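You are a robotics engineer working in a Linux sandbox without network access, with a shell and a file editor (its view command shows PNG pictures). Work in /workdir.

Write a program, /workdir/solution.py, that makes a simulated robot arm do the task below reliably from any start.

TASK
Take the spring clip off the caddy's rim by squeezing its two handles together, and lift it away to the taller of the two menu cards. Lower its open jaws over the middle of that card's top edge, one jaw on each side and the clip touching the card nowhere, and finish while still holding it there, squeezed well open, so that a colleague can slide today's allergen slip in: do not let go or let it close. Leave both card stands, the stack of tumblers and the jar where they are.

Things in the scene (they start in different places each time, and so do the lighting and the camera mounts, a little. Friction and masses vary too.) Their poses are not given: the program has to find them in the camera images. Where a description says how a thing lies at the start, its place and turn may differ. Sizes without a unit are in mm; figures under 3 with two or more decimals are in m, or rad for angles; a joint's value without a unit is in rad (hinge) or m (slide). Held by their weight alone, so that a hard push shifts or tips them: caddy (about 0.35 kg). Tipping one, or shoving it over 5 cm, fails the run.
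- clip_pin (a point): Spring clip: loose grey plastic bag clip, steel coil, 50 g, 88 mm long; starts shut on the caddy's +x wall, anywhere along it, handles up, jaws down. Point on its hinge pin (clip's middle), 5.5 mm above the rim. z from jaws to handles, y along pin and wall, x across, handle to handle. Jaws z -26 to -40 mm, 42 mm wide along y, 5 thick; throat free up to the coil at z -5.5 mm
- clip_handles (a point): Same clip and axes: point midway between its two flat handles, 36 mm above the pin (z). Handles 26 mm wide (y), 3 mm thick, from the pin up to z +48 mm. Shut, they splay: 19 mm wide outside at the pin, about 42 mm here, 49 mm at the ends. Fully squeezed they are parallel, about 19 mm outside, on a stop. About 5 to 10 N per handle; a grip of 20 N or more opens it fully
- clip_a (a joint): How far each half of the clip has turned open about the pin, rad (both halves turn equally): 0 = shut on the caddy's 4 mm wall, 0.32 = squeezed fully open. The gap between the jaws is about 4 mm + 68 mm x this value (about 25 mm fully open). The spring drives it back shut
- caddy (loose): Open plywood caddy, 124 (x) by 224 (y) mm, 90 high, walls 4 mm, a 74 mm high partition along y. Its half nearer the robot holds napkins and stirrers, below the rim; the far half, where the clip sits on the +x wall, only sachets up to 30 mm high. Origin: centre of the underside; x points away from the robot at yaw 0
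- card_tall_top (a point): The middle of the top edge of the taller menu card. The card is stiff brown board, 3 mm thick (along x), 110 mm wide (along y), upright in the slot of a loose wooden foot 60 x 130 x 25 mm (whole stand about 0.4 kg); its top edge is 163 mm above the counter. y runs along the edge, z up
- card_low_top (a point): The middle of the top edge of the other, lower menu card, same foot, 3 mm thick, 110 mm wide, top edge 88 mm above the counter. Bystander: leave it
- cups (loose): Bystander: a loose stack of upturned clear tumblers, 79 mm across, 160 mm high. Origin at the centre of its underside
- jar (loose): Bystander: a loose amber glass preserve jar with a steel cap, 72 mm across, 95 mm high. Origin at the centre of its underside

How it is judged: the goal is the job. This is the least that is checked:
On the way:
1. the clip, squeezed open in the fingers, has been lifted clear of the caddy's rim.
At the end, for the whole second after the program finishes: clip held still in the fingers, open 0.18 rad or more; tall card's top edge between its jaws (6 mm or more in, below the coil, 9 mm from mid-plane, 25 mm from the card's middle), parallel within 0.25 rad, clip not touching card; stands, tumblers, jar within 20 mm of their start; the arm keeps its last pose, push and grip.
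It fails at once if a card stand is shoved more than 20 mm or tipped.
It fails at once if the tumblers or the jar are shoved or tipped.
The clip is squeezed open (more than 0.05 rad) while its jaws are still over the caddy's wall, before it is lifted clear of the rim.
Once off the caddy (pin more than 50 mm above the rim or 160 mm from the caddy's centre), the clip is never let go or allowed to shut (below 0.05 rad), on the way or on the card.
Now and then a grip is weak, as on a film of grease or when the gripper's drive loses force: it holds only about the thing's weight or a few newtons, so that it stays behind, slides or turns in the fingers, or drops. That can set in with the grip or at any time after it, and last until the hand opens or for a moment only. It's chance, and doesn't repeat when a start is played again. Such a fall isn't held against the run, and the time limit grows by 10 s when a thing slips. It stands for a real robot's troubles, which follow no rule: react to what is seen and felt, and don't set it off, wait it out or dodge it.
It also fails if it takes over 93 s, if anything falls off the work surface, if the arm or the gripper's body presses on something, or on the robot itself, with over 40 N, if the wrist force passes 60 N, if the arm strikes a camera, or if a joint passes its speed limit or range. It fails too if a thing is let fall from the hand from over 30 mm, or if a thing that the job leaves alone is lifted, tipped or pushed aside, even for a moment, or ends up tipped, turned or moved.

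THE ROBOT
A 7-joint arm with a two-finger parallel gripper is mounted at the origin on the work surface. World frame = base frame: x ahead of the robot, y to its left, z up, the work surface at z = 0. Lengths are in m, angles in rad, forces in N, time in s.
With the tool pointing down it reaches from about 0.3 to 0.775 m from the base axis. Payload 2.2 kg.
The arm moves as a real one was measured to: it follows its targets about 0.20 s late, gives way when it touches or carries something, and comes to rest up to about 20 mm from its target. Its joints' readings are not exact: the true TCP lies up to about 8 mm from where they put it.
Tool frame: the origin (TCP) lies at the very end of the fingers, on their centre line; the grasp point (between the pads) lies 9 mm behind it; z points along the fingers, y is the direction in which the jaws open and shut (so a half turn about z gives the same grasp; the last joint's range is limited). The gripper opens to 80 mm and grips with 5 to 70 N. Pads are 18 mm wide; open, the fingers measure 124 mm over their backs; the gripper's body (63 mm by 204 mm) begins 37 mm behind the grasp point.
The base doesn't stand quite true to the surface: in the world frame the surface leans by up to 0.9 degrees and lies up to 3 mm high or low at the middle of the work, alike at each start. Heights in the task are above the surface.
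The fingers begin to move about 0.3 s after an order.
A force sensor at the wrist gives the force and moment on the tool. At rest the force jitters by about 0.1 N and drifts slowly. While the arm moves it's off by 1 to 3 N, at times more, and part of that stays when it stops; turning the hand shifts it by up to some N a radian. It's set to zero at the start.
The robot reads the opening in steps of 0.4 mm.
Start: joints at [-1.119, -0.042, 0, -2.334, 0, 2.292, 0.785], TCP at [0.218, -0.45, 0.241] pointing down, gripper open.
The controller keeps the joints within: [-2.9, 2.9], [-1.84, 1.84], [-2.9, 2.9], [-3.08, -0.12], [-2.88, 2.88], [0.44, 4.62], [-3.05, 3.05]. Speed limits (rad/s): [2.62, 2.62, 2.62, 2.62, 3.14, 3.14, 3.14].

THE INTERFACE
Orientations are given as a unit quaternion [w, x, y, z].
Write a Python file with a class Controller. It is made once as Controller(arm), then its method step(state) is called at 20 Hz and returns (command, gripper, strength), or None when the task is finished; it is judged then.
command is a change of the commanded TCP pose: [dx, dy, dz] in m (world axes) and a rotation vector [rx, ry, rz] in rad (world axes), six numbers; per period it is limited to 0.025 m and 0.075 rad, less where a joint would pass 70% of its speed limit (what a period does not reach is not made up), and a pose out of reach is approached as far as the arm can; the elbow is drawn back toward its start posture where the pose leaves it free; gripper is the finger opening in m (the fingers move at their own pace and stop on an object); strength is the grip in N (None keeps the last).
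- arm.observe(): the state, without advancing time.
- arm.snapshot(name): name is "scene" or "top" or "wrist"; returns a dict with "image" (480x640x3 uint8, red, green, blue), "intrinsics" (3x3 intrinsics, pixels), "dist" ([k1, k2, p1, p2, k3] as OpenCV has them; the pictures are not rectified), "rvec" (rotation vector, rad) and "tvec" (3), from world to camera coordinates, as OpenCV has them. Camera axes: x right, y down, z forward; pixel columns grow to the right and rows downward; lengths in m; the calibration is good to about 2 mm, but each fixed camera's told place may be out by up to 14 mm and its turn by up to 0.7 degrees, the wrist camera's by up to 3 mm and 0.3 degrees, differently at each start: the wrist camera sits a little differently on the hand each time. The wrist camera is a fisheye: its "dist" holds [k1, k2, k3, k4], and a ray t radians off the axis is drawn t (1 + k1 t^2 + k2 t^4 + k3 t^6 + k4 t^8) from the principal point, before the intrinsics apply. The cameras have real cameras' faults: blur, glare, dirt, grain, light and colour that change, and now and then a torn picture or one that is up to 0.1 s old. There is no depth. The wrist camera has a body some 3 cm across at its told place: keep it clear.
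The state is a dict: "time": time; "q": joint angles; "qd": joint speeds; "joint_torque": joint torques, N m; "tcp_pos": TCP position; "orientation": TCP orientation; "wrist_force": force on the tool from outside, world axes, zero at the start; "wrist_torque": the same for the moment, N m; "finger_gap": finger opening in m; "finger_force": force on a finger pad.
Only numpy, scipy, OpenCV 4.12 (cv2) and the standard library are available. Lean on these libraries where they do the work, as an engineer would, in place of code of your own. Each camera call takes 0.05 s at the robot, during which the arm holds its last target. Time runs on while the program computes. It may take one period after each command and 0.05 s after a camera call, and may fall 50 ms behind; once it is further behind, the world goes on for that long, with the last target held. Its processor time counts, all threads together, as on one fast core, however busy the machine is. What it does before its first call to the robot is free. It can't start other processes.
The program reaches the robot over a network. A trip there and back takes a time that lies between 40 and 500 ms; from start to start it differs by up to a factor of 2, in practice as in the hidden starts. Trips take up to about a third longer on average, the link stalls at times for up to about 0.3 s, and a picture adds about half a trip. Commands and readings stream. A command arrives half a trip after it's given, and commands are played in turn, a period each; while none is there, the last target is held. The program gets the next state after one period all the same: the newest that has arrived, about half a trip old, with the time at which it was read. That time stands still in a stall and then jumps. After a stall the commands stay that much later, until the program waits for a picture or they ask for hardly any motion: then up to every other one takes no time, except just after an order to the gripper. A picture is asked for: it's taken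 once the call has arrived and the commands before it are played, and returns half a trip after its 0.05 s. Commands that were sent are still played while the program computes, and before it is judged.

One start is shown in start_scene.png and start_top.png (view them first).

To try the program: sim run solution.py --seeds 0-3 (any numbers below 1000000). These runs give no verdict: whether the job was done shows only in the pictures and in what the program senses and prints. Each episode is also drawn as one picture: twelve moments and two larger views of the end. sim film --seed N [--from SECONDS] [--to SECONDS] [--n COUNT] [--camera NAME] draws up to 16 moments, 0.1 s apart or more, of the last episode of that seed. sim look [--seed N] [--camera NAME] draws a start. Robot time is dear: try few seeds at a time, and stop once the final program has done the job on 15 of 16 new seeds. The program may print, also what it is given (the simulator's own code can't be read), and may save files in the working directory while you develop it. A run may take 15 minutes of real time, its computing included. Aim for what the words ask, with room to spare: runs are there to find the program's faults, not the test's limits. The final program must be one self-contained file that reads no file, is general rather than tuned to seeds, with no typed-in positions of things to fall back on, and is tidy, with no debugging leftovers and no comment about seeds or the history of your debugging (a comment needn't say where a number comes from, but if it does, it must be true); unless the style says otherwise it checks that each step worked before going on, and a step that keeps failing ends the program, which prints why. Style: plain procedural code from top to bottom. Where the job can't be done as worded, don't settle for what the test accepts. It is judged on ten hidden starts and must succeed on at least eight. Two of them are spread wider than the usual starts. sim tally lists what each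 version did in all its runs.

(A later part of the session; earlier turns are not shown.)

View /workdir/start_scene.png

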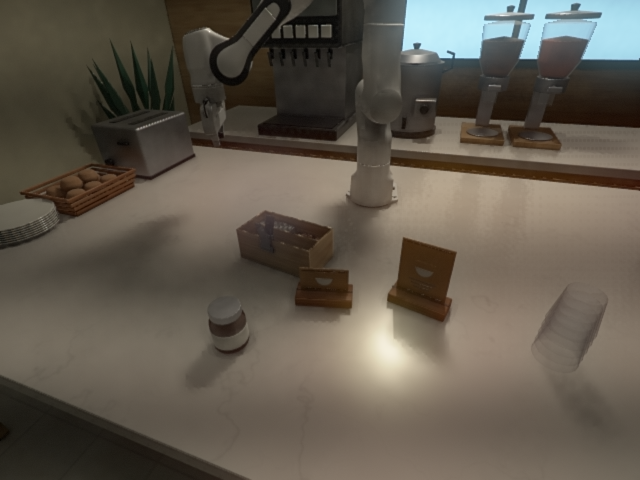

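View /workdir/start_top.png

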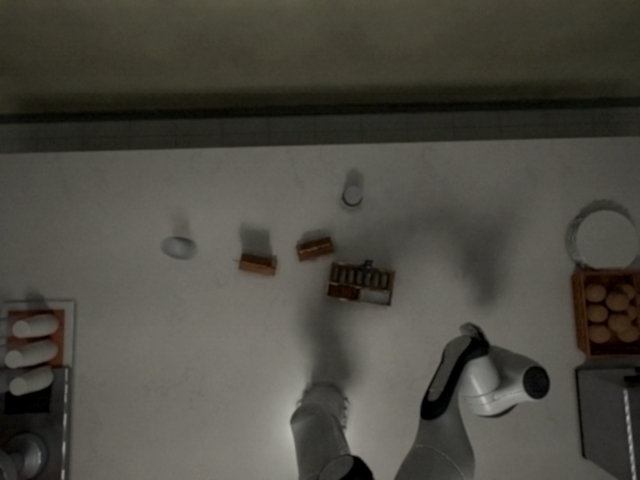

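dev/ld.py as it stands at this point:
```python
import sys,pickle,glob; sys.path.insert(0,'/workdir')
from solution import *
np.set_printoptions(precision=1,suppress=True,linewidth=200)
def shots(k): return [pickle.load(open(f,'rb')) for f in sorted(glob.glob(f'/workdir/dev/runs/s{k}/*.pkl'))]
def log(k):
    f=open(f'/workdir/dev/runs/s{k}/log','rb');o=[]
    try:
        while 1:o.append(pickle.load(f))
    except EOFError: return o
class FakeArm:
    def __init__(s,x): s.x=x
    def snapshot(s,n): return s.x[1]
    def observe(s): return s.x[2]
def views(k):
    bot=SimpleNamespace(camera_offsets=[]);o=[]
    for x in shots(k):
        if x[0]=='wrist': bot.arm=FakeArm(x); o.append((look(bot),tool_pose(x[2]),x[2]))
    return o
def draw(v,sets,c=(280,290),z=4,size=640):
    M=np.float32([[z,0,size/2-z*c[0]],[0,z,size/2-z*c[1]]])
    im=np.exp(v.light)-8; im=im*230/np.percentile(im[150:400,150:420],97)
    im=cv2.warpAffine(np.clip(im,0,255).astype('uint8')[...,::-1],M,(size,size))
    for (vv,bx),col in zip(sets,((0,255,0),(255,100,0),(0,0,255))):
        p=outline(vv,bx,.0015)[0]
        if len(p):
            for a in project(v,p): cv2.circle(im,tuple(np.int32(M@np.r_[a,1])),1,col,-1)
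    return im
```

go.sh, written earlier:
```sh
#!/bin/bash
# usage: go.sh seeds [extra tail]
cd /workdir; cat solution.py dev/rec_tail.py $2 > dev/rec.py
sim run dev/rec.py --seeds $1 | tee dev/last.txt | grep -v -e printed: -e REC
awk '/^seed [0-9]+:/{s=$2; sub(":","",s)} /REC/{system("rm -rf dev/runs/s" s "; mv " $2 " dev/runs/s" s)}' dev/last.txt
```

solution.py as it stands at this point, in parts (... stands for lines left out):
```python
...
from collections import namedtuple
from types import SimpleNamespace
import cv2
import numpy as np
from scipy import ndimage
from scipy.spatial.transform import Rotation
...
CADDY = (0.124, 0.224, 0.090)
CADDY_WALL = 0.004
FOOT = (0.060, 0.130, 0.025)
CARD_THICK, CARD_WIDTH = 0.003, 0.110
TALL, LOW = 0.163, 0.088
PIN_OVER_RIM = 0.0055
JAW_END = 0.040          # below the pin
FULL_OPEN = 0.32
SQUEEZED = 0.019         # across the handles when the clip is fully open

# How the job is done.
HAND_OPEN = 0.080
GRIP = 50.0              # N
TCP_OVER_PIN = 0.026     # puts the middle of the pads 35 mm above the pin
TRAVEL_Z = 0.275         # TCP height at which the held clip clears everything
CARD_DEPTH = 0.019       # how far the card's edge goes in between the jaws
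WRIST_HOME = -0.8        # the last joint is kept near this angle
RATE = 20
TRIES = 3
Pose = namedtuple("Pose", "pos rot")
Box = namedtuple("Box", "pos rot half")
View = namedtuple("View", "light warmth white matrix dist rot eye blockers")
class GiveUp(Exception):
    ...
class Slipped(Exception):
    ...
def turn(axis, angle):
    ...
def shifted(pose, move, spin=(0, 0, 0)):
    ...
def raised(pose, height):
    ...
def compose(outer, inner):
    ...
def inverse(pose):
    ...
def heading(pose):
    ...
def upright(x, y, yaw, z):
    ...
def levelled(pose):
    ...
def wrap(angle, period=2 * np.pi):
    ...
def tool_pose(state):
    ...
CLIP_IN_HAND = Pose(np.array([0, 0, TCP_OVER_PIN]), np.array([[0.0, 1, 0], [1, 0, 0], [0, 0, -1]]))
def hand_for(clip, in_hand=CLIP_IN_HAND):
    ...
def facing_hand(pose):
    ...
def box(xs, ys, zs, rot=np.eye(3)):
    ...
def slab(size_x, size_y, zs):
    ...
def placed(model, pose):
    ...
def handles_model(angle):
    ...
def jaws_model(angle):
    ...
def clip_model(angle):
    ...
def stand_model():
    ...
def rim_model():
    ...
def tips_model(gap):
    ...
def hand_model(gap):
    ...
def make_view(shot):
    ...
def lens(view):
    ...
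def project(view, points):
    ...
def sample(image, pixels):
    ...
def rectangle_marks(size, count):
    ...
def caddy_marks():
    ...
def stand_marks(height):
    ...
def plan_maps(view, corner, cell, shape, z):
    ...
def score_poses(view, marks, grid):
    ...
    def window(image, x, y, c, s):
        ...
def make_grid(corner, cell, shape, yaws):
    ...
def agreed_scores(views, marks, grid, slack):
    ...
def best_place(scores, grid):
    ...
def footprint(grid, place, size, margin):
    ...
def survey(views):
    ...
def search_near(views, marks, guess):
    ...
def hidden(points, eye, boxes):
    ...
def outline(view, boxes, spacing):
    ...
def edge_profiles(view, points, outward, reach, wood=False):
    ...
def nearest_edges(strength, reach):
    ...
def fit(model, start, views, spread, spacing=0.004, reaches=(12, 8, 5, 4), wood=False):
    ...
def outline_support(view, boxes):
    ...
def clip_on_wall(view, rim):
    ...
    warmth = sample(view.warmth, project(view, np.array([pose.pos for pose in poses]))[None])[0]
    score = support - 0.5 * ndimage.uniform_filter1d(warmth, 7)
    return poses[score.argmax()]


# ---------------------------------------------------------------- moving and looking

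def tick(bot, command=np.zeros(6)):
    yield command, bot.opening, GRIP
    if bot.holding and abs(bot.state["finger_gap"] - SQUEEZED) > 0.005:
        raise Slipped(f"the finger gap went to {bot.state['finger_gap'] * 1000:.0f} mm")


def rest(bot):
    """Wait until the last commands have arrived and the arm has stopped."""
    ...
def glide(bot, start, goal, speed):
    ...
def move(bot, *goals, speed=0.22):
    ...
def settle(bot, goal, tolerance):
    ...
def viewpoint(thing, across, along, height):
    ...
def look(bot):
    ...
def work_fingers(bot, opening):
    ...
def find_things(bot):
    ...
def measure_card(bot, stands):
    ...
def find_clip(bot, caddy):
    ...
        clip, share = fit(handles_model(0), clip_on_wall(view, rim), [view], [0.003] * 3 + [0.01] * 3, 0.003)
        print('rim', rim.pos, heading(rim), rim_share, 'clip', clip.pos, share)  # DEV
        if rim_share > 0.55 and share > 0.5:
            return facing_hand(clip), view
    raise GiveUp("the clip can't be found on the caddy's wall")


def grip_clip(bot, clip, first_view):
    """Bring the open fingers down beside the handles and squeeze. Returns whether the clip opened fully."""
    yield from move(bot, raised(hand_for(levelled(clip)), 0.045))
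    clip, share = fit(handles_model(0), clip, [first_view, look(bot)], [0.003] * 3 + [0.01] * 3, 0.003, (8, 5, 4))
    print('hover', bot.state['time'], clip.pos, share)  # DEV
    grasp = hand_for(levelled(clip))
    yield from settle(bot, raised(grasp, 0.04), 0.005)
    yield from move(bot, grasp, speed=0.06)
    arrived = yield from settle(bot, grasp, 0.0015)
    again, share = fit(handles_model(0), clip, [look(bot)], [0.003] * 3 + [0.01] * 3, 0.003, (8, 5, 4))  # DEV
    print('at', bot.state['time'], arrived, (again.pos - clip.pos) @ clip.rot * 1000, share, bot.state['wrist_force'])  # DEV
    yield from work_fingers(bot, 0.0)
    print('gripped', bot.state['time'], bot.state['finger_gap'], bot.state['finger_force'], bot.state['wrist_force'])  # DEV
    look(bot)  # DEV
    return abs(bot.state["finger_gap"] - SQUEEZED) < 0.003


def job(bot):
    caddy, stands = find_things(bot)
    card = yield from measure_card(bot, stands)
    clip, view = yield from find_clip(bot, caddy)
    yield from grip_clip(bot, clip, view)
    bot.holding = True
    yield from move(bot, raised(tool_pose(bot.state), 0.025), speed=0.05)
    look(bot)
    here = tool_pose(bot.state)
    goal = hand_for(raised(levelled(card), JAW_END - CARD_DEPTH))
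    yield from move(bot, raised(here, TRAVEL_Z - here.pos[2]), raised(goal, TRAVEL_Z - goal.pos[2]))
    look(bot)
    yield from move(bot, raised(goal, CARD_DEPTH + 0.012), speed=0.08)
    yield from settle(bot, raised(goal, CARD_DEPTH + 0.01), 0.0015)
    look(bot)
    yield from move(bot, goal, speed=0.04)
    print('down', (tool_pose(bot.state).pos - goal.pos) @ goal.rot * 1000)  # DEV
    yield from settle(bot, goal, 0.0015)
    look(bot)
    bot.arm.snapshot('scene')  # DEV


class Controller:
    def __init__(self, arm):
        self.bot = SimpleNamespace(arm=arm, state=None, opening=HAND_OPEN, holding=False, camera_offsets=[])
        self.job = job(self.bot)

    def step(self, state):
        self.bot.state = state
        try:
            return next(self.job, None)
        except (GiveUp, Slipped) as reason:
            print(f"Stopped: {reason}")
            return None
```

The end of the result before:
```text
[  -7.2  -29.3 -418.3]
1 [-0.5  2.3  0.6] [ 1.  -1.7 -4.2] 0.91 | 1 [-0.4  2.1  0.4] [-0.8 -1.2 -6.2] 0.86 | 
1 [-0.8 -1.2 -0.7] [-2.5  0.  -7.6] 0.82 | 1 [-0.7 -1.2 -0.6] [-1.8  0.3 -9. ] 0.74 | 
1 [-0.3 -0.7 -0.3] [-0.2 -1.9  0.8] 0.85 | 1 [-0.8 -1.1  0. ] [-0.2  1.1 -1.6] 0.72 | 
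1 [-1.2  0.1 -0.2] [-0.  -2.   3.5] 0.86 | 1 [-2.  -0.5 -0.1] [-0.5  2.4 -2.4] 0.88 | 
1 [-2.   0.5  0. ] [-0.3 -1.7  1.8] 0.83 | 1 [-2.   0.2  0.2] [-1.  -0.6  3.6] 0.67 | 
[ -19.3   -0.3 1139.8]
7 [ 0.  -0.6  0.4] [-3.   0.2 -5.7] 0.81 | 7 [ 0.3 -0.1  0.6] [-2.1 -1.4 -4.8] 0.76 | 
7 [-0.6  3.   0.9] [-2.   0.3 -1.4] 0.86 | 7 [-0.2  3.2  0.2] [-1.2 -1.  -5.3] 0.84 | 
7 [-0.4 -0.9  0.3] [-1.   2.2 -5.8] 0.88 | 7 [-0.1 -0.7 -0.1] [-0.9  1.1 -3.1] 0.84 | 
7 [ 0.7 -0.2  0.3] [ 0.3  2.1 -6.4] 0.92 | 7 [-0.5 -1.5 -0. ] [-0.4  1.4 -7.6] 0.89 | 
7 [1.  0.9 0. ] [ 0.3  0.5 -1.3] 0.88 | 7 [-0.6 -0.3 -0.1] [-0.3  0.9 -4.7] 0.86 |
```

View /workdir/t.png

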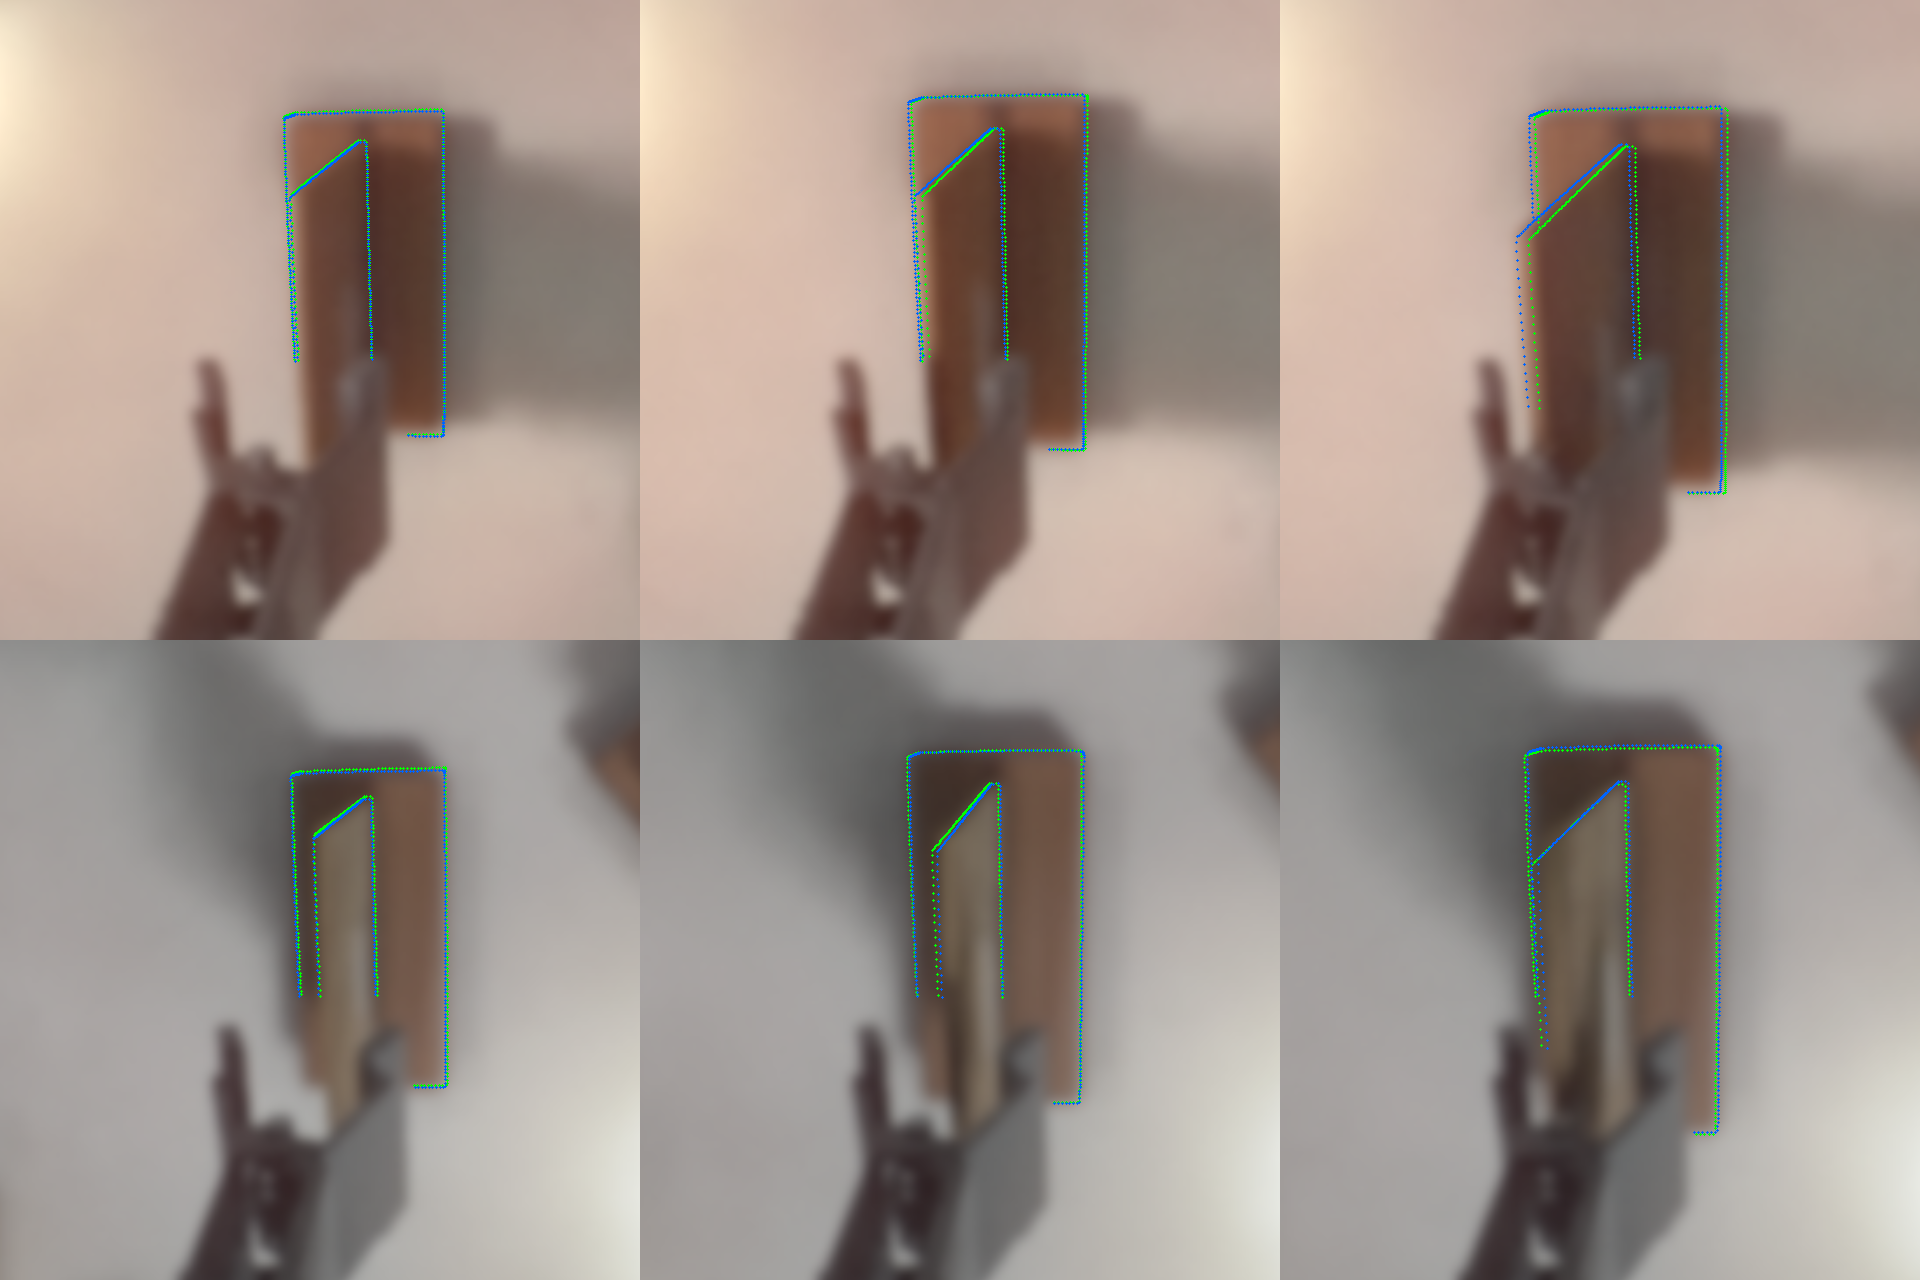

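```bash
cd /workdir; python3 - <<'E'
s=open('solution.py').read()
s=s.replace("GRIP = 50.0 ","GRIP = 35.0 ").replace("SQUEEZED = 0.019         # across the handles when the clip is fully open","SQUEEZED = (0.012, 0.023)  # finger gaps at which the clip is held fully open")
s=s.replace('''def tick(bot, command=np.zeros(6)):
    yield command, bot.opening, GRIP
    if bot.holding and abs(bot.state["finger_gap"] - SQUEEZED) > 0.005:''','''def squeezed(bot):
    return SQUEEZED[0] < bot.state["finger_gap"] < SQUEEZED[1]


def tick(bot, command=np.zeros(6)):
    yield command, bot.opening, GRIP
    if bot.holding and not squeezed(bot):''')
a=s.index("def grip_clip"); b=s.index("class Controller")
s=s[:a]+'''def grip_clip(bot, clip, first_view):
    """Bring the open fingers down beside the handles and squeeze."""
    yield from move(bot, raised(hand_for(levelled(clip)), 0.045))
    clip, share = fit(handles_model(0), clip, [first_view, look(bot)], [0.003] * 3 + [0.01] * 3, 0.003, (8, 5, 4))
    print('hover', bot.state['time'], clip.pos, share)  # DEV
    grasp = hand_for(levelled(clip))
    yield from settle(bot, raised(grasp, 0.04), 0.006)
    yield from move(bot, grasp, speed=0.06)
    arrived = yield from settle(bot, grasp, 0.0015)
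    again, share = fit(handles_model(0), clip, [look(bot)], [0.003] * 3 + [0.01] * 3, 0.003, (8, 5, 4))  # DEV
    print('at', bot.state['time'], arrived, (again.pos - clip.pos) @ clip.rot * 1000, share, bot.state['wrist_force'])  # DEV
    yield from work_fingers(bot, 0.0)
    print('gripped', bot.state['time'], bot.state['finger_gap'], bot.state['finger_force'], bot.state['wrist_force'])  # DEV


def see_held_clip(bot, view, in_hand):
    tool = tool_pose(bot.state)
    clip, share = fit(clip_model(FULL_OPEN), compose(tool, in_hand), [view],
                      [0.002, 0.003, 0.005, 0.05, 0.01, 0.01], 0.002, (10, 6, 4))
    seen = compose(inverse(tool), clip)
    e = compose(inverse(CLIP_IN_HAND), seen)  # DEV
    print('held', bot.state['time'], e.pos * 1000, Rotation.from_matrix(e.rot).as_rotvec(), share, bot.state['finger_gap'])  # DEV
    return seen


def see_card(view, card, clip):
    view = view._replace(blockers=view.blockers + placed([slab(0.046, 0.05, (-0.044, 0.03))], clip))
    seen, share = fit(stand_model(), card, [view], [0.003, 0.003, 0.002, 0.005, 0.005, 0.02], 0.003, (8, 5, 4))
    print('  card', (seen.pos - card.pos) @ card.rot * 1000, share)  # DEV
    return seen


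def over_card(card, depth, in_hand):
    return hand_for(raised(levelled(card), JAW_END - depth), in_hand)


def job(bot):
    caddy, stands = find_things(bot)
    card = yield from measure_card(bot, stands)
    clip, view = yield from find_clip(bot, caddy)
    yield from grip_clip(bot, clip, view)
    bot.holding = True
    yield from move(bot, raised(tool_pose(bot.state), 0.025), speed=0.05)
    in_hand = see_held_clip(bot, look(bot), CLIP_IN_HAND)
    here = tool_pose(bot.state)
    goal = over_card(card, -0.04, in_hand)
    yield from move(bot, raised(here, TRAVEL_Z - here.pos[2]), goal)
    view = look(bot)
    in_hand = see_held_clip(bot, view, in_hand)
    card = see_card(view, card, compose(tool_pose(bot.state), in_hand))
    for depth in (-0.015, -0.005, 0.007, CARD_DEPTH):
        goal = over_card(card, depth, in_hand)
        yield from move(bot, goal, speed=0.05)
        print('down', depth, (tool_pose(bot.state).pos - goal.pos) @ goal.rot * 1000)  # DEV
    yield from settle(bot, goal, 0.0015)
    view = look(bot)
    in_hand = see_held_clip(bot, view, in_hand)
    clip = compose(tool_pose(bot.state), in_hand)
    card = see_card(view, card, clip)
    print('final', (card.pos - clip.pos) @ clip.rot * 1000)  # DEV


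'''+s[b:]
s=s.replace('''            print(f"Stopped: {reason}")
''','''            print(f"Stopped: {reason}", self.bot.state['time'])
            for n in ('wrist', 'scene', 'wrist', 'top'): self.bot.arm.snapshot(n)  # DEV
''')
open('solution.py','w').write(s)
E
dev/go.sh 20-27 | grep -v -e drawn -e peaks
```

```text
seed 20: ran (47.24 s, 0.83 s of it while the program computed)
    card [0.5387 0.2934 0.1671] 1.087991880356275 1.0262089 0.8580359 0.8883116883116883
    rim [ 0.3725 -0.3185  0.1017] -0.30556907816346734 0.956140350877193 clip [ 0.4164 -0.3851  0.1081] 0.7604166666666666
    hover 22.0083 [ 0.4154 -0.3833  0.1104] 0.7395833333333334
    at 25.8167 True [-0.4069  1.2918 -0.6481] 0.7761194029850746 [-1.316  -9.4064 -0.3296]
    gripped 27.65 0.015129000000000002 34.800655245780945 [-0.9086 -9.6893  1.4642]
    held 29.9667 [ 2.0887  0.293  -5.8189] [ 0.0106  0.0031 -0.0032] 0.7339449541284404 0.015129000000000002
    held 37.6833 [ 2.0236  0.566  -8.4157] [-0.0033  0.0014 -0.0057] 0.7142857142857143 0.015129000000000002
      card [ 1.2844 -1.2364 -0.1193] 0.855072463768116
    down -0.015 [ 2.6421 -4.096  -2.6272]
    down -0.005 [-1.6594  2.562  -1.1364]
    down 0.007 [-0.7509  1.3166 -0.7796]
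    down 0.019 [ 0.1194 -0.0468 -0.1214]
    held 45.675 [ 1.9533  0.1222 -9.1055] [-0.0113 -0.001  -0.0086] 0.6923076923076923 0.015129000000000002
      card [-0.2846  2.0444 -0.4372] 0.8648648648648649
    final [ -0.3878   2.6586 -20.9309]
seed 21: ran (43.68 s, 0.77 s of it while the program computed)
    card [0.5894 0.2689 0.1682] -0.5115672794566108 1.006367 0.8616636 0.7064935064935065
    rim [ 0.5737 -0.3499  0.1035] -0.23214025897424734 0.9905660377358491 clip [ 0.6455 -0.3069  0.1084] 0.7708333333333334
    hover 19.1167 [ 0.645  -0.3067  0.1095] 0.7604166666666666
    at 25.425 True [-0.7431  1.1029  0.1433] 0.7258064516129032 [-2.2906 -0.2345  0.0856]
    gripped 27.3083 0.015498000000000001 34.8526793718338 [-2.1596 -0.5921  3.6805]
    held 29.4417 [-0.1231 -1.6499 -0.5182] [ 0.0145  0.0015 -0.0019] 0.5944444444444444 0.015498000000000001
    held 36.55 [ 1.7845  0.6789 -3.9131] [ 0.0188 -0.0025 -0.0038] 0.7293577981651376 0.015498000000000001
      card [ 0.1128  0.7351 -0.4819] 0.7783018867924528
    down -0.015 [-0.1927 -0.654   0.6058]
    down -0.005 [-1.8563 -1.5378 -2.8952]
    down 0.007 [-2.5014 -1.7167 -2.1151]
    down 0.019 [-0.4825 -0.4613  0.8856]
    held 42.125 [ 1.8658  0.9313 -4.5547] [ 0.0155 -0.0029 -0.0056] 0.7373271889400922 0.015498000000000001
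      card [-2.4346 -0.0728  0.0417] 0.7456647398843931
    final [ -2.1226   0.0718 -19.5803]
seed 22: ran (42.85 s, 0.91 s of it while the program computed)
    card [0.57   0.0909 0.1672] -0.8845589578249079 1.0500234 0.889635 0.6597402597402597
    rim [ 0.4426 -0.4178  0.1006] 0.16206358272661311 0.9523809523809523 clip [ 0.493  -0.349   0.1049] 0.6770833333333334
    hover 21.2417 [ 0.495  -0.3493  0.1045] 0.734375
    at 24.7917 True [0.4066 0.205  0.2613] 0.734375 [2.4462 1.5032 0.222 ]
    gripped 26.6417 0.015867000000000003 35.0140517950058 [3.0802 1.4335 4.031 ]
    held 28.8583 [-0.0737  1.34   -4.7882] [ 0.0519  0.0048 -0.0017] 0.7747747747747747 0.015867000000000003
    held 35.425 [-0.2695  1.5011 -5.4004] [ 0.0472  0.0024 -0.004 ] 0.7309417040358744 0.015867000000000003
      card [ 3.3958 -0.1199  0.2543] 0.8815165876777251
    down -0.015 [-5.5314 -1.9919 -2.3118]
    down -0.005 [-3.0635 -1.8648 -3.3755]
    down 0.007 [-0.7823 -0.4538  0.9433]
    down 0.019 [ 0.5696  0.1235 -0.7185]
    held 41.2833 [-0.3239  1.2516 -5.4399] [ 0.0489  0.0006 -0.0059] 0.7162162162162162 0.015867000000000003
      card [-2.1849  0.1024  0.2617] 0.8248587570621468
    final [ -2.3623  -0.4027 -21.4666]
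seed 23: ran (45.18 s, 1.11 s of it while the program computed)
    card [0.6425 0.0286 0.1658] 1.2969871924525245 1.0548544 0.89709526 0.6917098445595855
    rim [ 0.5821 -0.1636  0.1017] -0.004685302427916902 0.9626168224299065 clip [ 0.6421 -0.1152  0.1071] 0.4270833333333333
    rim [ 0.582  -0.1645  0.1004] -0.008278664038466636 0.9824561403508771 clip [ 0.6408 -0.1198  0.1054] 0.6875
    hover 23.5167 [ 0.6422 -0.1196  0.1065] 0.7760416666666666
    at 27.2167 True [-0.4611  0.4164 -0.4303] 0.8507462686567164 [-10.5264  -0.3099  -0.1252]
    gripped 29.05 0.015498000000000001 34.5545893907547 [-10.0024  -0.1442   2.1258]
    held 31.3417 [ 2.2845  0.7957 -4.2029] [-0.0143 -0.0003 -0.0031] 0.7058823529411765 0.015498000000000001
    held 37.3417 [ 2.3366  1.505  -4.6745] [-0.0047 -0.0013 -0.0082] 0.7589285714285714 0.015498000000000001
      card [-0.8699  0.2522 -0.4347] 0.7971014492753623
    down -0.015 [ 3.8732 -1.4577 -0.5352]
    down -0.005 [ 2.3369 -0.5646 -2.5079]
    down 0.007 [ 3.0519 -1.0694 -2.7276]
    down 0.019 [ 0.7584 -0.1821  0.7815]
    held 43.575 [ 2.315   1.4091 -4.7836] [ 0.0038 -0.003  -0.0126] 0.7657657657657657 0.015498000000000001
      card [ 1.3641  0.8682 -0.5409] 0.7814207650273224
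    final [  1.4101   0.1015 -20.7427]
seed 24: ran (42.63 s, 0.72 s of it while the program computed)
    card [0.6725 0.1972 0.1677] 1.2226141265057986 1.0609167 0.95072585 0.8868894601542416
    rim [ 0.5631 -0.2742  0.1012] -0.024313471549281956 0.9619047619047619 clip [ 0.6242 -0.267   0.1067] 0.65625
    hover 19.9 [ 0.6235 -0.2664  0.1078] 0.7135416666666666
    at 25.775 True [-0.3585  1.2773 -0.3722] 0.6612903225806451 [ 3.4862 -1.5486 -0.1191]
    gripped 27.4167 0.015498000000000001 35.03188133239746 [ 3.6369 -1.4863  3.2076]
    held 29.3 [-0.1378 -0.0129 -4.3285] [ 0.0218  0.0016 -0.0029] 0.7298578199052133 0.015498000000000001
    held 35.675 [-0.128   0.1564 -4.3589] [ 0.0323  0.0009 -0.005 ] 0.8125 0.015498000000000001
      card [ 0.4154 -0.6431  0.4106] 0.9313725490196079
    down -0.015 [ 2.0586 -1.5833 -1.4078]
    down -0.005 [-2.1414  1.6629 -2.037 ]
    down 0.007 [-0.2193  0.1994  0.0929]
    down 0.019 [ 0.265  -0.1642 -0.2967]
    held 41.15 [-0.0998  0.3631 -4.3653] [ 0.0411  0.0013 -0.006 ] 0.7655502392344498 0.015498000000000001
      card [ 0.9361  1.9257 -0.2278] 0.839572192513369
    final [  0.911    1.3933 -21.5882]
seed 25: ran (47.53 s, 0.82 s of it while the program computed)
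    card [0.4025 0.2063 0.1636] 1.9673215832542403 1.0147798 0.8220032 0.7994858611825193
    rim [ 0.4993 -0.3066  0.1006] 0.22007805643349707 0.8962264150943396 clip [ 0.5666 -0.3287  0.1071] 0.6770833333333334
    hover 22.525 [ 0.5668 -0.3286  0.1071] 0.7239583333333334
    at 27.0833 True [ 0.1435  0.7627 -0.4651] 0.8 [0.4903 0.4506 0.2807]
    gripped 28.8833 0.015867000000000003 35.00475883483887 [0.5926 0.7009 4.6846]
    held 31.1167 [-0.5288  0.0215 -3.6885] [ 0.0609  0.0061 -0.0017] 0.7295918367346939 0.015498000000000001
    held 38.3917 [-0.7677 -0.3055 -5.2102] [ 0.0545  0.0041 -0.0044] 0.8235294117647058 0.015498000000000001
      card [-0.528  -0.8806  0.3094] 0.845771144278607
    down -0.015 [ 2.286  -0.6399 -1.6252]
    down -0.005 [ 0.7296 -0.1491  0.0753]
    down 0.007 [-0.3158 -0.0271 -0.2771]
    down 0.019 [-0.1028 -0.0448 -0.1334]
    held 45.975 [-0.7247 -0.6353 -5.7567] [ 0.055   0.0028 -0.0073] 0.7727272727272727 0.015498000000000001
      card [ 2.6303  0.6629 -0.1825] 0.8645833333333334
    final [  2.5373   1.2798 -20.8604]
seed 26: ran (43.91 s, 0.75 s of it while the program computed)
    card [0.5813 0.0925 0.1678] 1.3536112044066273 0.8621602 0.7200381 0.8264248704663213
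    rim [ 0.449  -0.4247  0.1032] 0.1316187978614772 0.9528301886792453 clip [ 0.5078 -0.4101  0.1086] 0.8958333333333334
    hover 20.3917 [ 0.5099 -0.4109  0.1056] 0.734375
    at 25.3417 True [ 0.1843  1.0277 -0.4679] 0.7571428571428571 [-0.6873  0.0947 -0.2011]
    gripped 27.05 0.015498000000000001 34.9256694316864 [0.0904 0.3886 3.5629]
    held 28.9333 [-1.0717  1.4635 -7.0032] [ 0.0267 -0.002  -0.0033] 0.7644444444444445 0.015498000000000001
    held 35.7 [-1.0607  1.1976 -7.9961] [ 0.0545 -0.0027 -0.0047] 0.7777777777777778 0.015498000000000001
      card [ 2.7854 -1.6794 -0.0276] 0.7378640776699029
    down -0.015 [ 0.5478 -0.1815  0.4362]
    down -0.005 [ 2.4412 -1.1651 -3.6672]
    down 0.007 [ 2.1766 -0.9055 -1.0507]
    down 0.019 [ 0.2397 -0.0258  0.1078]
    held 42.425 [-1.0624  1.1647 -7.9801] [ 0.0682 -0.0049 -0.0053] 0.7713004484304933 0.015498000000000001
      card [ 1.667   0.6641 -0.4219] 0.8148148148148148
    final [  1.5477   0.3194 -21.428 ]
seed 27: ran (44.22 s, 0.88 s of it while the program computed)
    card [0.4011 0.1596 0.1622] 1.302503509130108 0.9938609 0.9256781 0.7135416666666666
    rim [ 0.4812 -0.3478  0.1008] 0.1063504280613608 0.9523809523809523 clip [ 0.538  -0.3061  0.1052] 0.6979166666666666
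    hover 21.2833 [ 0.5381 -0.3062  0.1052] 0.75
    at 25.575 True [-0.3163  0.8394 -0.4492] 0.8225806451612904 [-4.9613  3.475   0.6124]
    gripped 27.4167 0.015867000000000003 35.015870332717896 [-4.6003  3.152   2.3564]
    held 29.55 [ 0.5843  1.3147 -4.2341] [ 0.0223  0.0006 -0.002 ] 0.7568807339449541 0.015867000000000003
    held 36.4167 [ 0.5839  1.8893 -3.221 ] [ 0.0217 -0.0003 -0.005 ] 0.7083333333333334 0.015867000000000003
      card [-0.5887  0.7662  0.3391] 0.7333333333333333
    down -0.015 [ 1.7258 -1.8505 -1.1675]
    down -0.005 [ 0.3335 -0.2907 -0.2349]
    down 0.007 [-0.2454  0.1032 -0.2194]
    down 0.019 [-0.1457  0.033  -0.1724]
    held 42.675 [ 0.6483  2.0729 -2.7655] [ 0.0211 -0.0005 -0.0085] 0.677570093457944 0.015867000000000003
      card [1.2029 1.1141 0.2819] 0.6666666666666666
    final [  0.9831   1.1573 -21.3886]
8 run
```

```bash
cd /workdir/dev; cat > ends.py <<'E'
from ld import *
ks=sys.argv[1:];o=[]
for k in ks:
    v,t,s=views(k)[-1]; im=draw(v,[],(285,250),2.2,440); cv2.putText(im,k,(5,25),0,.8,(0,255,255),2); o.append(im)
o+=[o[0]*0]*(-len(o)%4)
cv2.imwrite('../t.png',np.vstack([np.hstack(o[i:i+4]) for i in range(0,len(o),4)]))
E
python3 ends.py 20 21 22 23 24 25 26 27
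cat > a9.py <<'E'
from ld import *
o=[]
for k in (20,21,22,23,25,26):
    V=views(k)
    v,t,s=V[-2]; m=clip_model(.32); st=shifted(compose(t,CLIP_IN_HAND),(0,0,-.005))
    p,q=fit(m,st,[v],[0.002, 0.003, 0.005, 0.05, 0.01, 0.01],.002,(10,6,4))
    o.append(draw(v,[(v,placed(m,p)),(v._replace(blockers=[]),placed(tips_model(s['finger_gap']),t))],(272,295),4.3))
cv2.imwrite('../s.png',np.vstack([np.hstack(o[:3]),np.hstack(o[3:])]))
E
python3 a9.py
```

View /workdir/t.png

View /workdir/s.png

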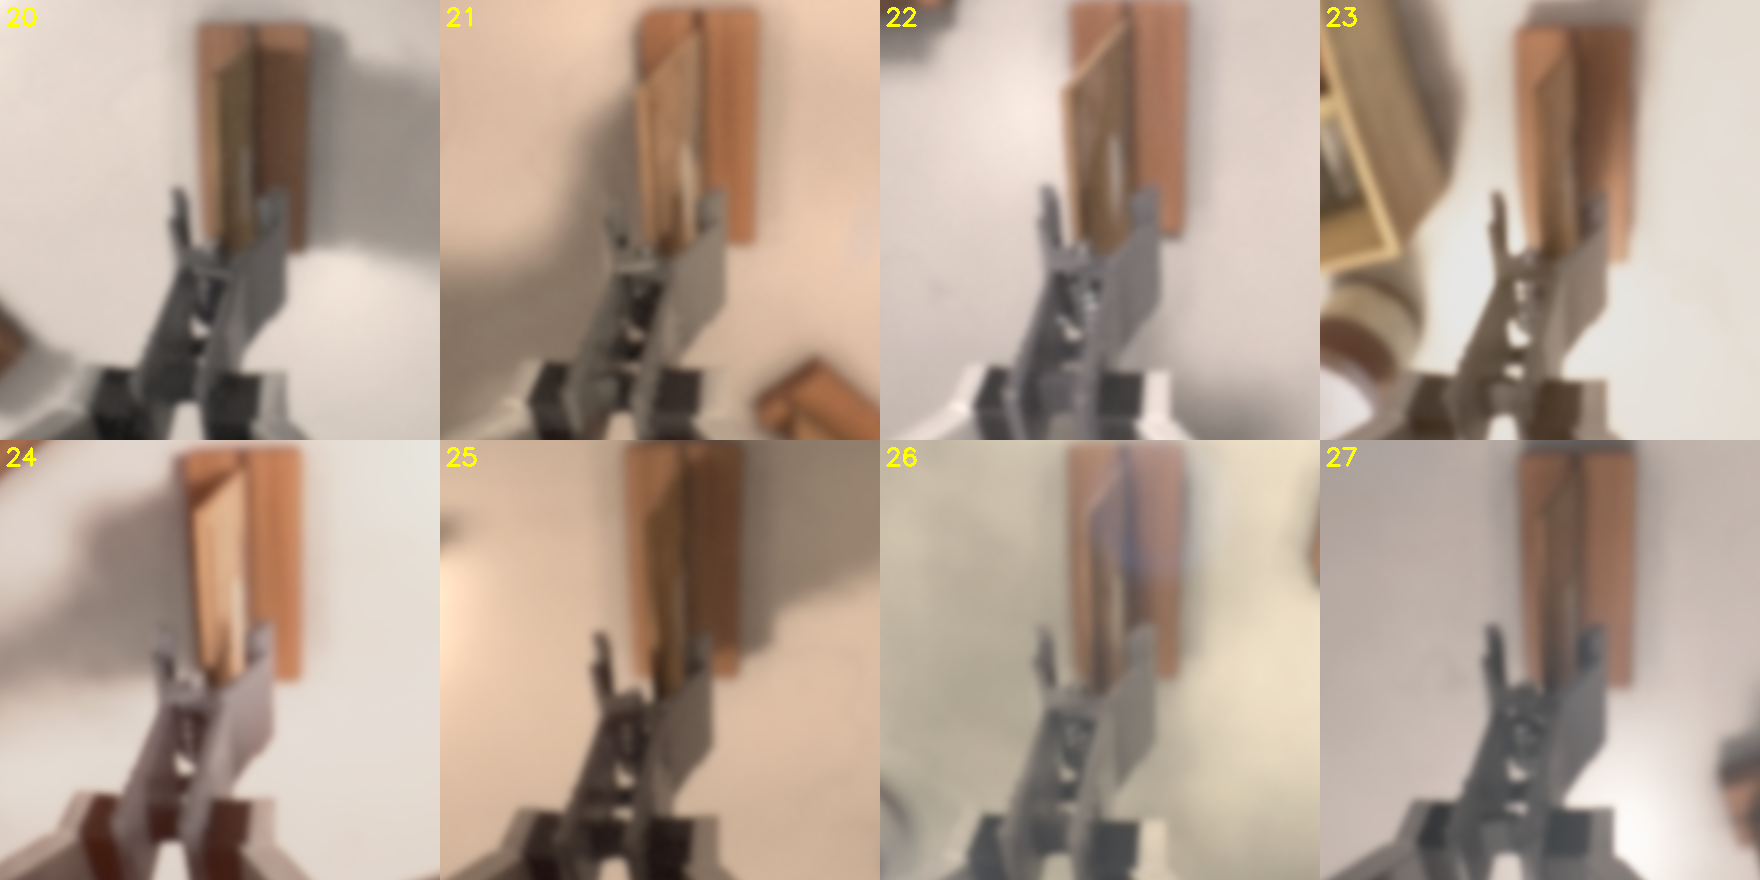

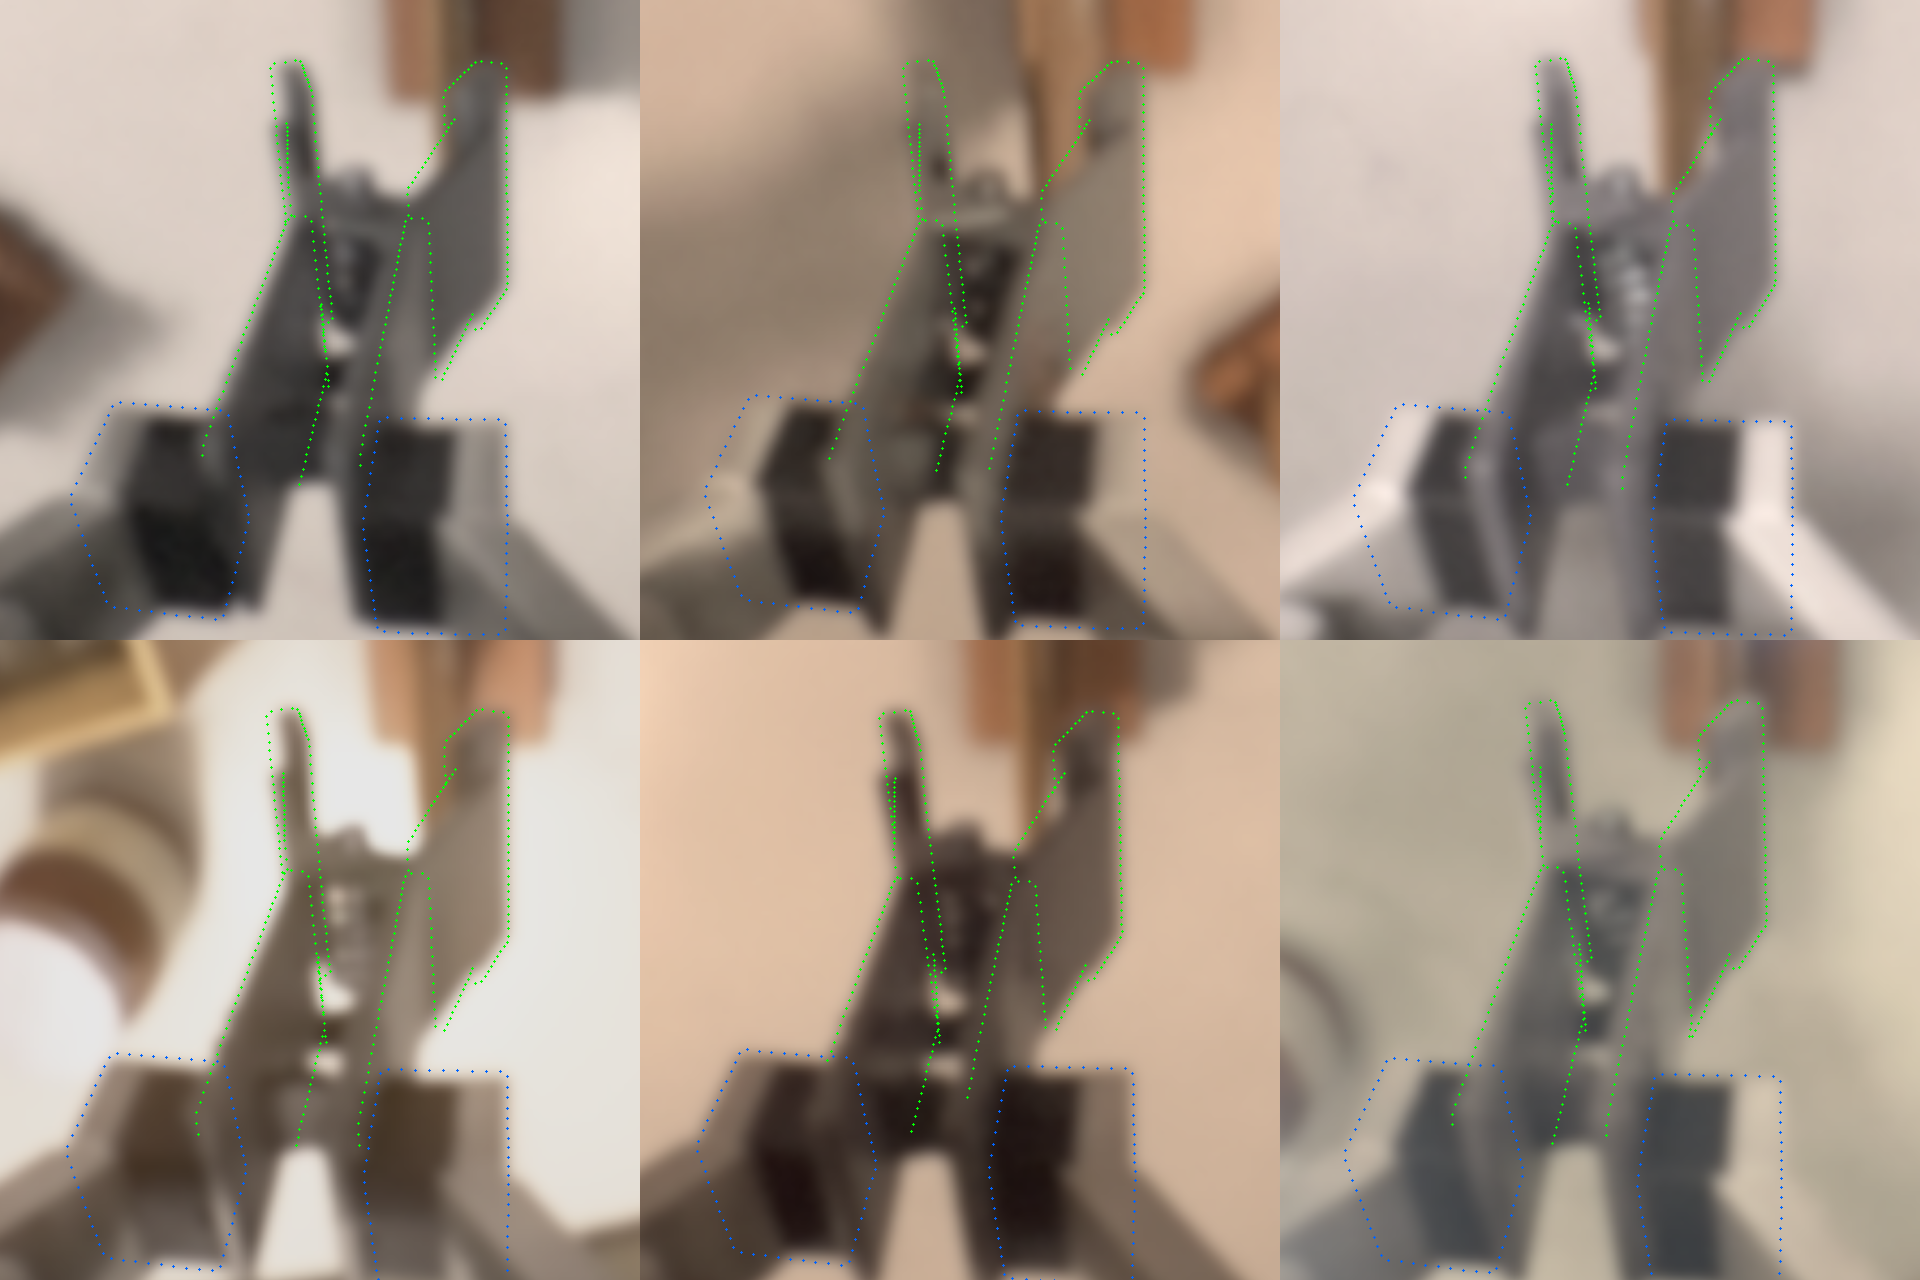

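```bash
cd /workdir/dev; cat > a10.py <<'E'
from ld import *
import time
o=[]
V=views(23)
for v,t,s in V[2:4]:
    rim,q=fit(rim_model(),upright(.582,-.164,0,.09),[v],[0.01, 0.01, 0.015, 0.015, 0.015, 0.05], 0.006, (14, 10, 6, 4), wood=True)
    st=clip_on_wall(v,rim);p,q=fit(handles_model(0),st,[v],[0.003] * 3 + [0.01] * 3, 0.003)
    o.append(draw(v,[(v,placed(handles_model(0),st)),(v,placed(handles_model(0),p))],project(v,st.pos[None])[0],4))
cv2.imwrite('../t.png',np.hstack(o))
m=clip_model(.32)
def slipped(p,slide,pitch):
    return shifted(shifted(shifted(p,(0,0,.04),(pitch,0,0)),(0,0,-.04)),(0,0,-slide))
def support(v,bx):
    pts,out=outline(v,bx,.003)
    return np.tanh(edge_profiles(v,pts,out,2)[2].max(1)/.08).mean()
SP=[0.002, 0.002, 0.003, 0.03, 0.01, 0.01]
for k in (1,7,20,21,22,23,24,25,26,27):
  V=[x for x in views(k) if x[2]['finger_gap']<.03]
  for v,t,s in (V[0],V[-2],V[-1]):
    t0=time.process_time()
    st=shifted(compose(t,CLIP_IN_HAND),(0,0,-.005))
    p,q=fit(m,st,[v],SP,.002,(8,5,4)); e=compose(inverse(st),p)
    base=shifted(st,(e.pos[0],0,0))
    sl=np.arange(-.018,.0181,.003);pi=np.arange(-.32,.33,.04)
    S=np.array([[support(v,placed(m,slipped(base,a,b))) for b in pi] for a in sl])
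    i,j=np.unravel_index(S.argmax(),S.shape)
    far=(abs(sl)[:,None]>.007)|(abs(pi)>.13)
    a,b=np.unravel_index((S*far).argmax(),S.shape)
    p2,q2=fit(m,slipped(base,sl[a],pi[b]),[v],SP,.002,(8,5,4)); e2=compose(inverse(st),p2)
    print(k,e.pos*1e3,'%.2f q%.2f sup%.2f | best %.0f %.2f %.2f | far %.0f %.2f %.2f ->'%(e.rot[2,1],q,support(v,placed(m,p)),sl[i]*1e3,pi[j],S.max(),sl[a]*1e3,pi[b],S[a,b]),e2.pos*1e3,'%.2f q%.2f sup%.2f'%(e2.rot[2,1],q2,support(v,placed(m,p2))),round(time.process_time()-t0,1))
E
python3 a10.py
```

View /workdir/t.png

```text
1 [-0.2  0.7  0.1] 0.00 q0.62 sup0.69 | best 6 0.04 0.72 | far 9 -0.00 0.71 -> [-0.4  0.7 -9. ] 0.01 q0.52 sup0.72 3.0
1 [-0.3  1.7 -2.6] 0.02 q0.75 sup0.83 | best 3 0.04 0.84 | far 9 -0.00 0.84 -> [-1.   0.5 -7.3] 0.02 q0.73 sup0.84 3.1
1 [-0.3  1.6 -2.3] 0.01 q0.73 sup0.82 | best 3 0.04 0.83 | far 9 -0.00 0.83 -> [-1.   0.4 -7.3] 0.02 q0.72 sup0.83 3.2
7 [ 2.2 -1.1  0.5] 0.00 q0.73 sup0.69 | best 15 -0.12 0.72 | far 15 -0.12 0.72 -> [  1.8  -5.4 -14.2] -0.11 q0.56 sup0.72 3.1
7 [ 2.3 -0.5  0.9] 0.01 q0.79 sup0.85 | best 9 -0.08 0.85 | far 9 -0.08 0.85 -> [ 2.3 -2.8 -8.6] -0.07 q0.60 sup0.85 3.2
7 [ 2.3 -0.7  1.2] 0.00 q0.80 sup0.83 | best 9 -0.08 0.85 | far 9 -0.08 0.85 -> [ 2.3 -2.8 -8.5] -0.07 q0.61 sup0.85 3.8
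20 [ 2.   0.1 -1.8] -0.00 q0.71 sup0.80 | best 9 -0.04 0.81 | far 9 -0.04 0.81 -> [ 1.6 -1.9 -8.2] -0.04 q0.71 sup0.81 3.4
20 [ 1.8  0.3 -2.5] 0.00 q0.68 sup0.87 | best 9 -0.04 0.88 | far 9 -0.04 0.88 -> [ 1.8 -1.1 -9. ] -0.04 q0.65 sup0.87 3.4
20 [ 1.9  0.2 -2.6] 0.00 q0.70 sup0.86 | best 9 -0.04 0.87 | far 9 -0.04 0.87 -> [ 1.8 -1.3 -9.1] -0.04 q0.68 sup0.87 3.6
21 [ 1.4  0.1 -0.4] 0.01 q0.67 sup0.76 | best 18 -0.08 0.78 | far 18 -0.08 0.78 -> [  1.3  -3.9 -18.1] -0.09 q0.65 sup0.77 4.6
21 [ 1.6  0.5 -0.3] 0.00 q0.71 sup0.75 | best -0 -0.00 0.76 | far 9 -0.08 0.75 -> [ 0.6 -3.6 -7.9] -0.07 q0.69 sup0.77 3.0
21 [ 1.7  0.5 -0.5] 0.00 q0.74 sup0.74 | best 3 -0.04 0.75 | far 18 -0.12 0.75 -> [  1.7  -4.7 -19.3] -0.12 q0.57 sup0.75 3.0
22 [-0.3  0.4 -1.1] 0.02 q0.76 sup0.70 | best 18 -0.08 0.73 | far 18 -0.08 0.73 -> [ -0.2  -3.6 -18.8] -0.08 q0.63 sup0.73 2.9
22 [-0.3  1.  -1.8] 0.02 q0.71 sup0.75 | best -0 0.04 0.75 | far 9 -0.00 0.73 -> [-0.9 -0.7 -5.7] 0.01 q0.70 sup0.74 3.1
22 [-0.4  0.7 -1.5] 0.02 q0.69 sup0.76 | best 3 -0.00 0.76 | far 9 -0.00 0.75 -> [-0.9 -0.7 -5.9] 0.01 q0.67 sup0.75 2.9
23 [ 2.1  0.1 -0.6] -0.00 q0.72 sup0.77 | best 12 -0.08 0.80 | far 12 -0.08 0.80 -> [  2.   -2.6 -13.5] -0.09 q0.60 sup0.78 3.5
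23 [ 2.   0.8 -0.6] 0.00 q0.79 sup0.87 | best 3 -0.00 0.87 | far 9 -0.04 0.87 -> [ 2.2 -0.8 -8.2] -0.05 q0.68 sup0.87 2.9
23 [ 2.1  0.7 -0.8] 0.01 q0.74 sup0.87 | best 3 -0.00 0.87 | far 9 -0.04 0.87 -> [ 2.1 -1.  -8.1] -0.04 q0.72 sup0.87 2.8
24 [-0.2 -0.3 -0.9] 0.01 q0.70 sup0.69 | best 3 -0.04 0.69 | far 9 -0.08 0.68 -> [ -0.7  -2.9 -10. ] -0.06 q0.58 sup0.67 2.9
24 [-0.1 -0.1 -0.6] 0.01 q0.77 sup0.81 | best -0 -0.04 0.82 | far 9 -0.08 0.80 -> [-1.1 -4.  -7. ] -0.06 q0.70 sup0.82 2.9
24 [-0.1  0.   0.1] 0.02 q0.77 sup0.83 | best 3 -0.04 0.83 | far 9 -0.08 0.83 -> [-1.1 -3.9 -6.3] -0.06 q0.64 sup0.85 3.2
25 [-0.6 -0.3 -1. ] 0.03 q0.72 sup0.76 | best -0 -0.00 0.77 | far 9 -0.04 0.76 -> [-1.1 -2.8 -8.3] -0.02 q0.67 sup0.77 5.0
25 [-0.8 -0.2 -0.8] 0.02 q0.78 sup0.84 | best 6 -0.04 0.85 | far 9 -0.08 0.85 -> [-1.9 -4.1 -7. ] -0.07 q0.70 sup0.85 4.1
25 [-0.7 -0.3 -0.9] 0.02 q0.75 sup0.84 | best 6 -0.04 0.85 | far 9 -0.08 0.84 -> [-1.8 -4.1 -6.8] -0.07 q0.66 sup0.84 2.9
26 [-1.1  1.  -2.4] 0.01 q0.78 sup0.58 | best 12 -0.04 0.58 | far 12 -0.04 0.58 -> [-2.4 -2.2 -8.9] -0.02 q0.80 sup0.58 3.1
26 [-0.9  1.2 -2.6] 0.03 q0.78 sup0.66 | best 9 -0.04 0.68 | far 9 -0.04 0.68 -> [-2.  -2.1 -7.8] -0.02 q0.79 sup0.66 2.9
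26 [-0.9  1.1 -2.4] 0.03 q0.78 sup0.67 | best 9 -0.00 0.67 | far 9 -0.00 0.67 -> [-1.6 -0.6 -7. ] 0.02 q0.76 sup0.68 2.9
27 [ 0.4  0.7 -0.7] 0.01 q0.72 sup0.65 | best 15 -0.08 0.68 | far 15 -0.08 0.68 -> [  0.9  -2.3 -16.6] -0.08 q0.58 sup0.67 3.0
27 [0.4 1.1 0. ] 0.01 q0.69 sup0.76 | best 9 -0.04 0.77 | far 9 -0.04 0.77 -> [ 0.2 -1.  -7. ] -0.04 q0.57 sup0.76 3.1
27 [0.4 1.1 0.1] 0.01 q0.67 sup0.75 | best 9 -0.04 0.76 | far 9 -0.04 0.76 -> [ 0.2 -0.9 -7.2] -0.04 q0.57 sup0.75 3.0
```

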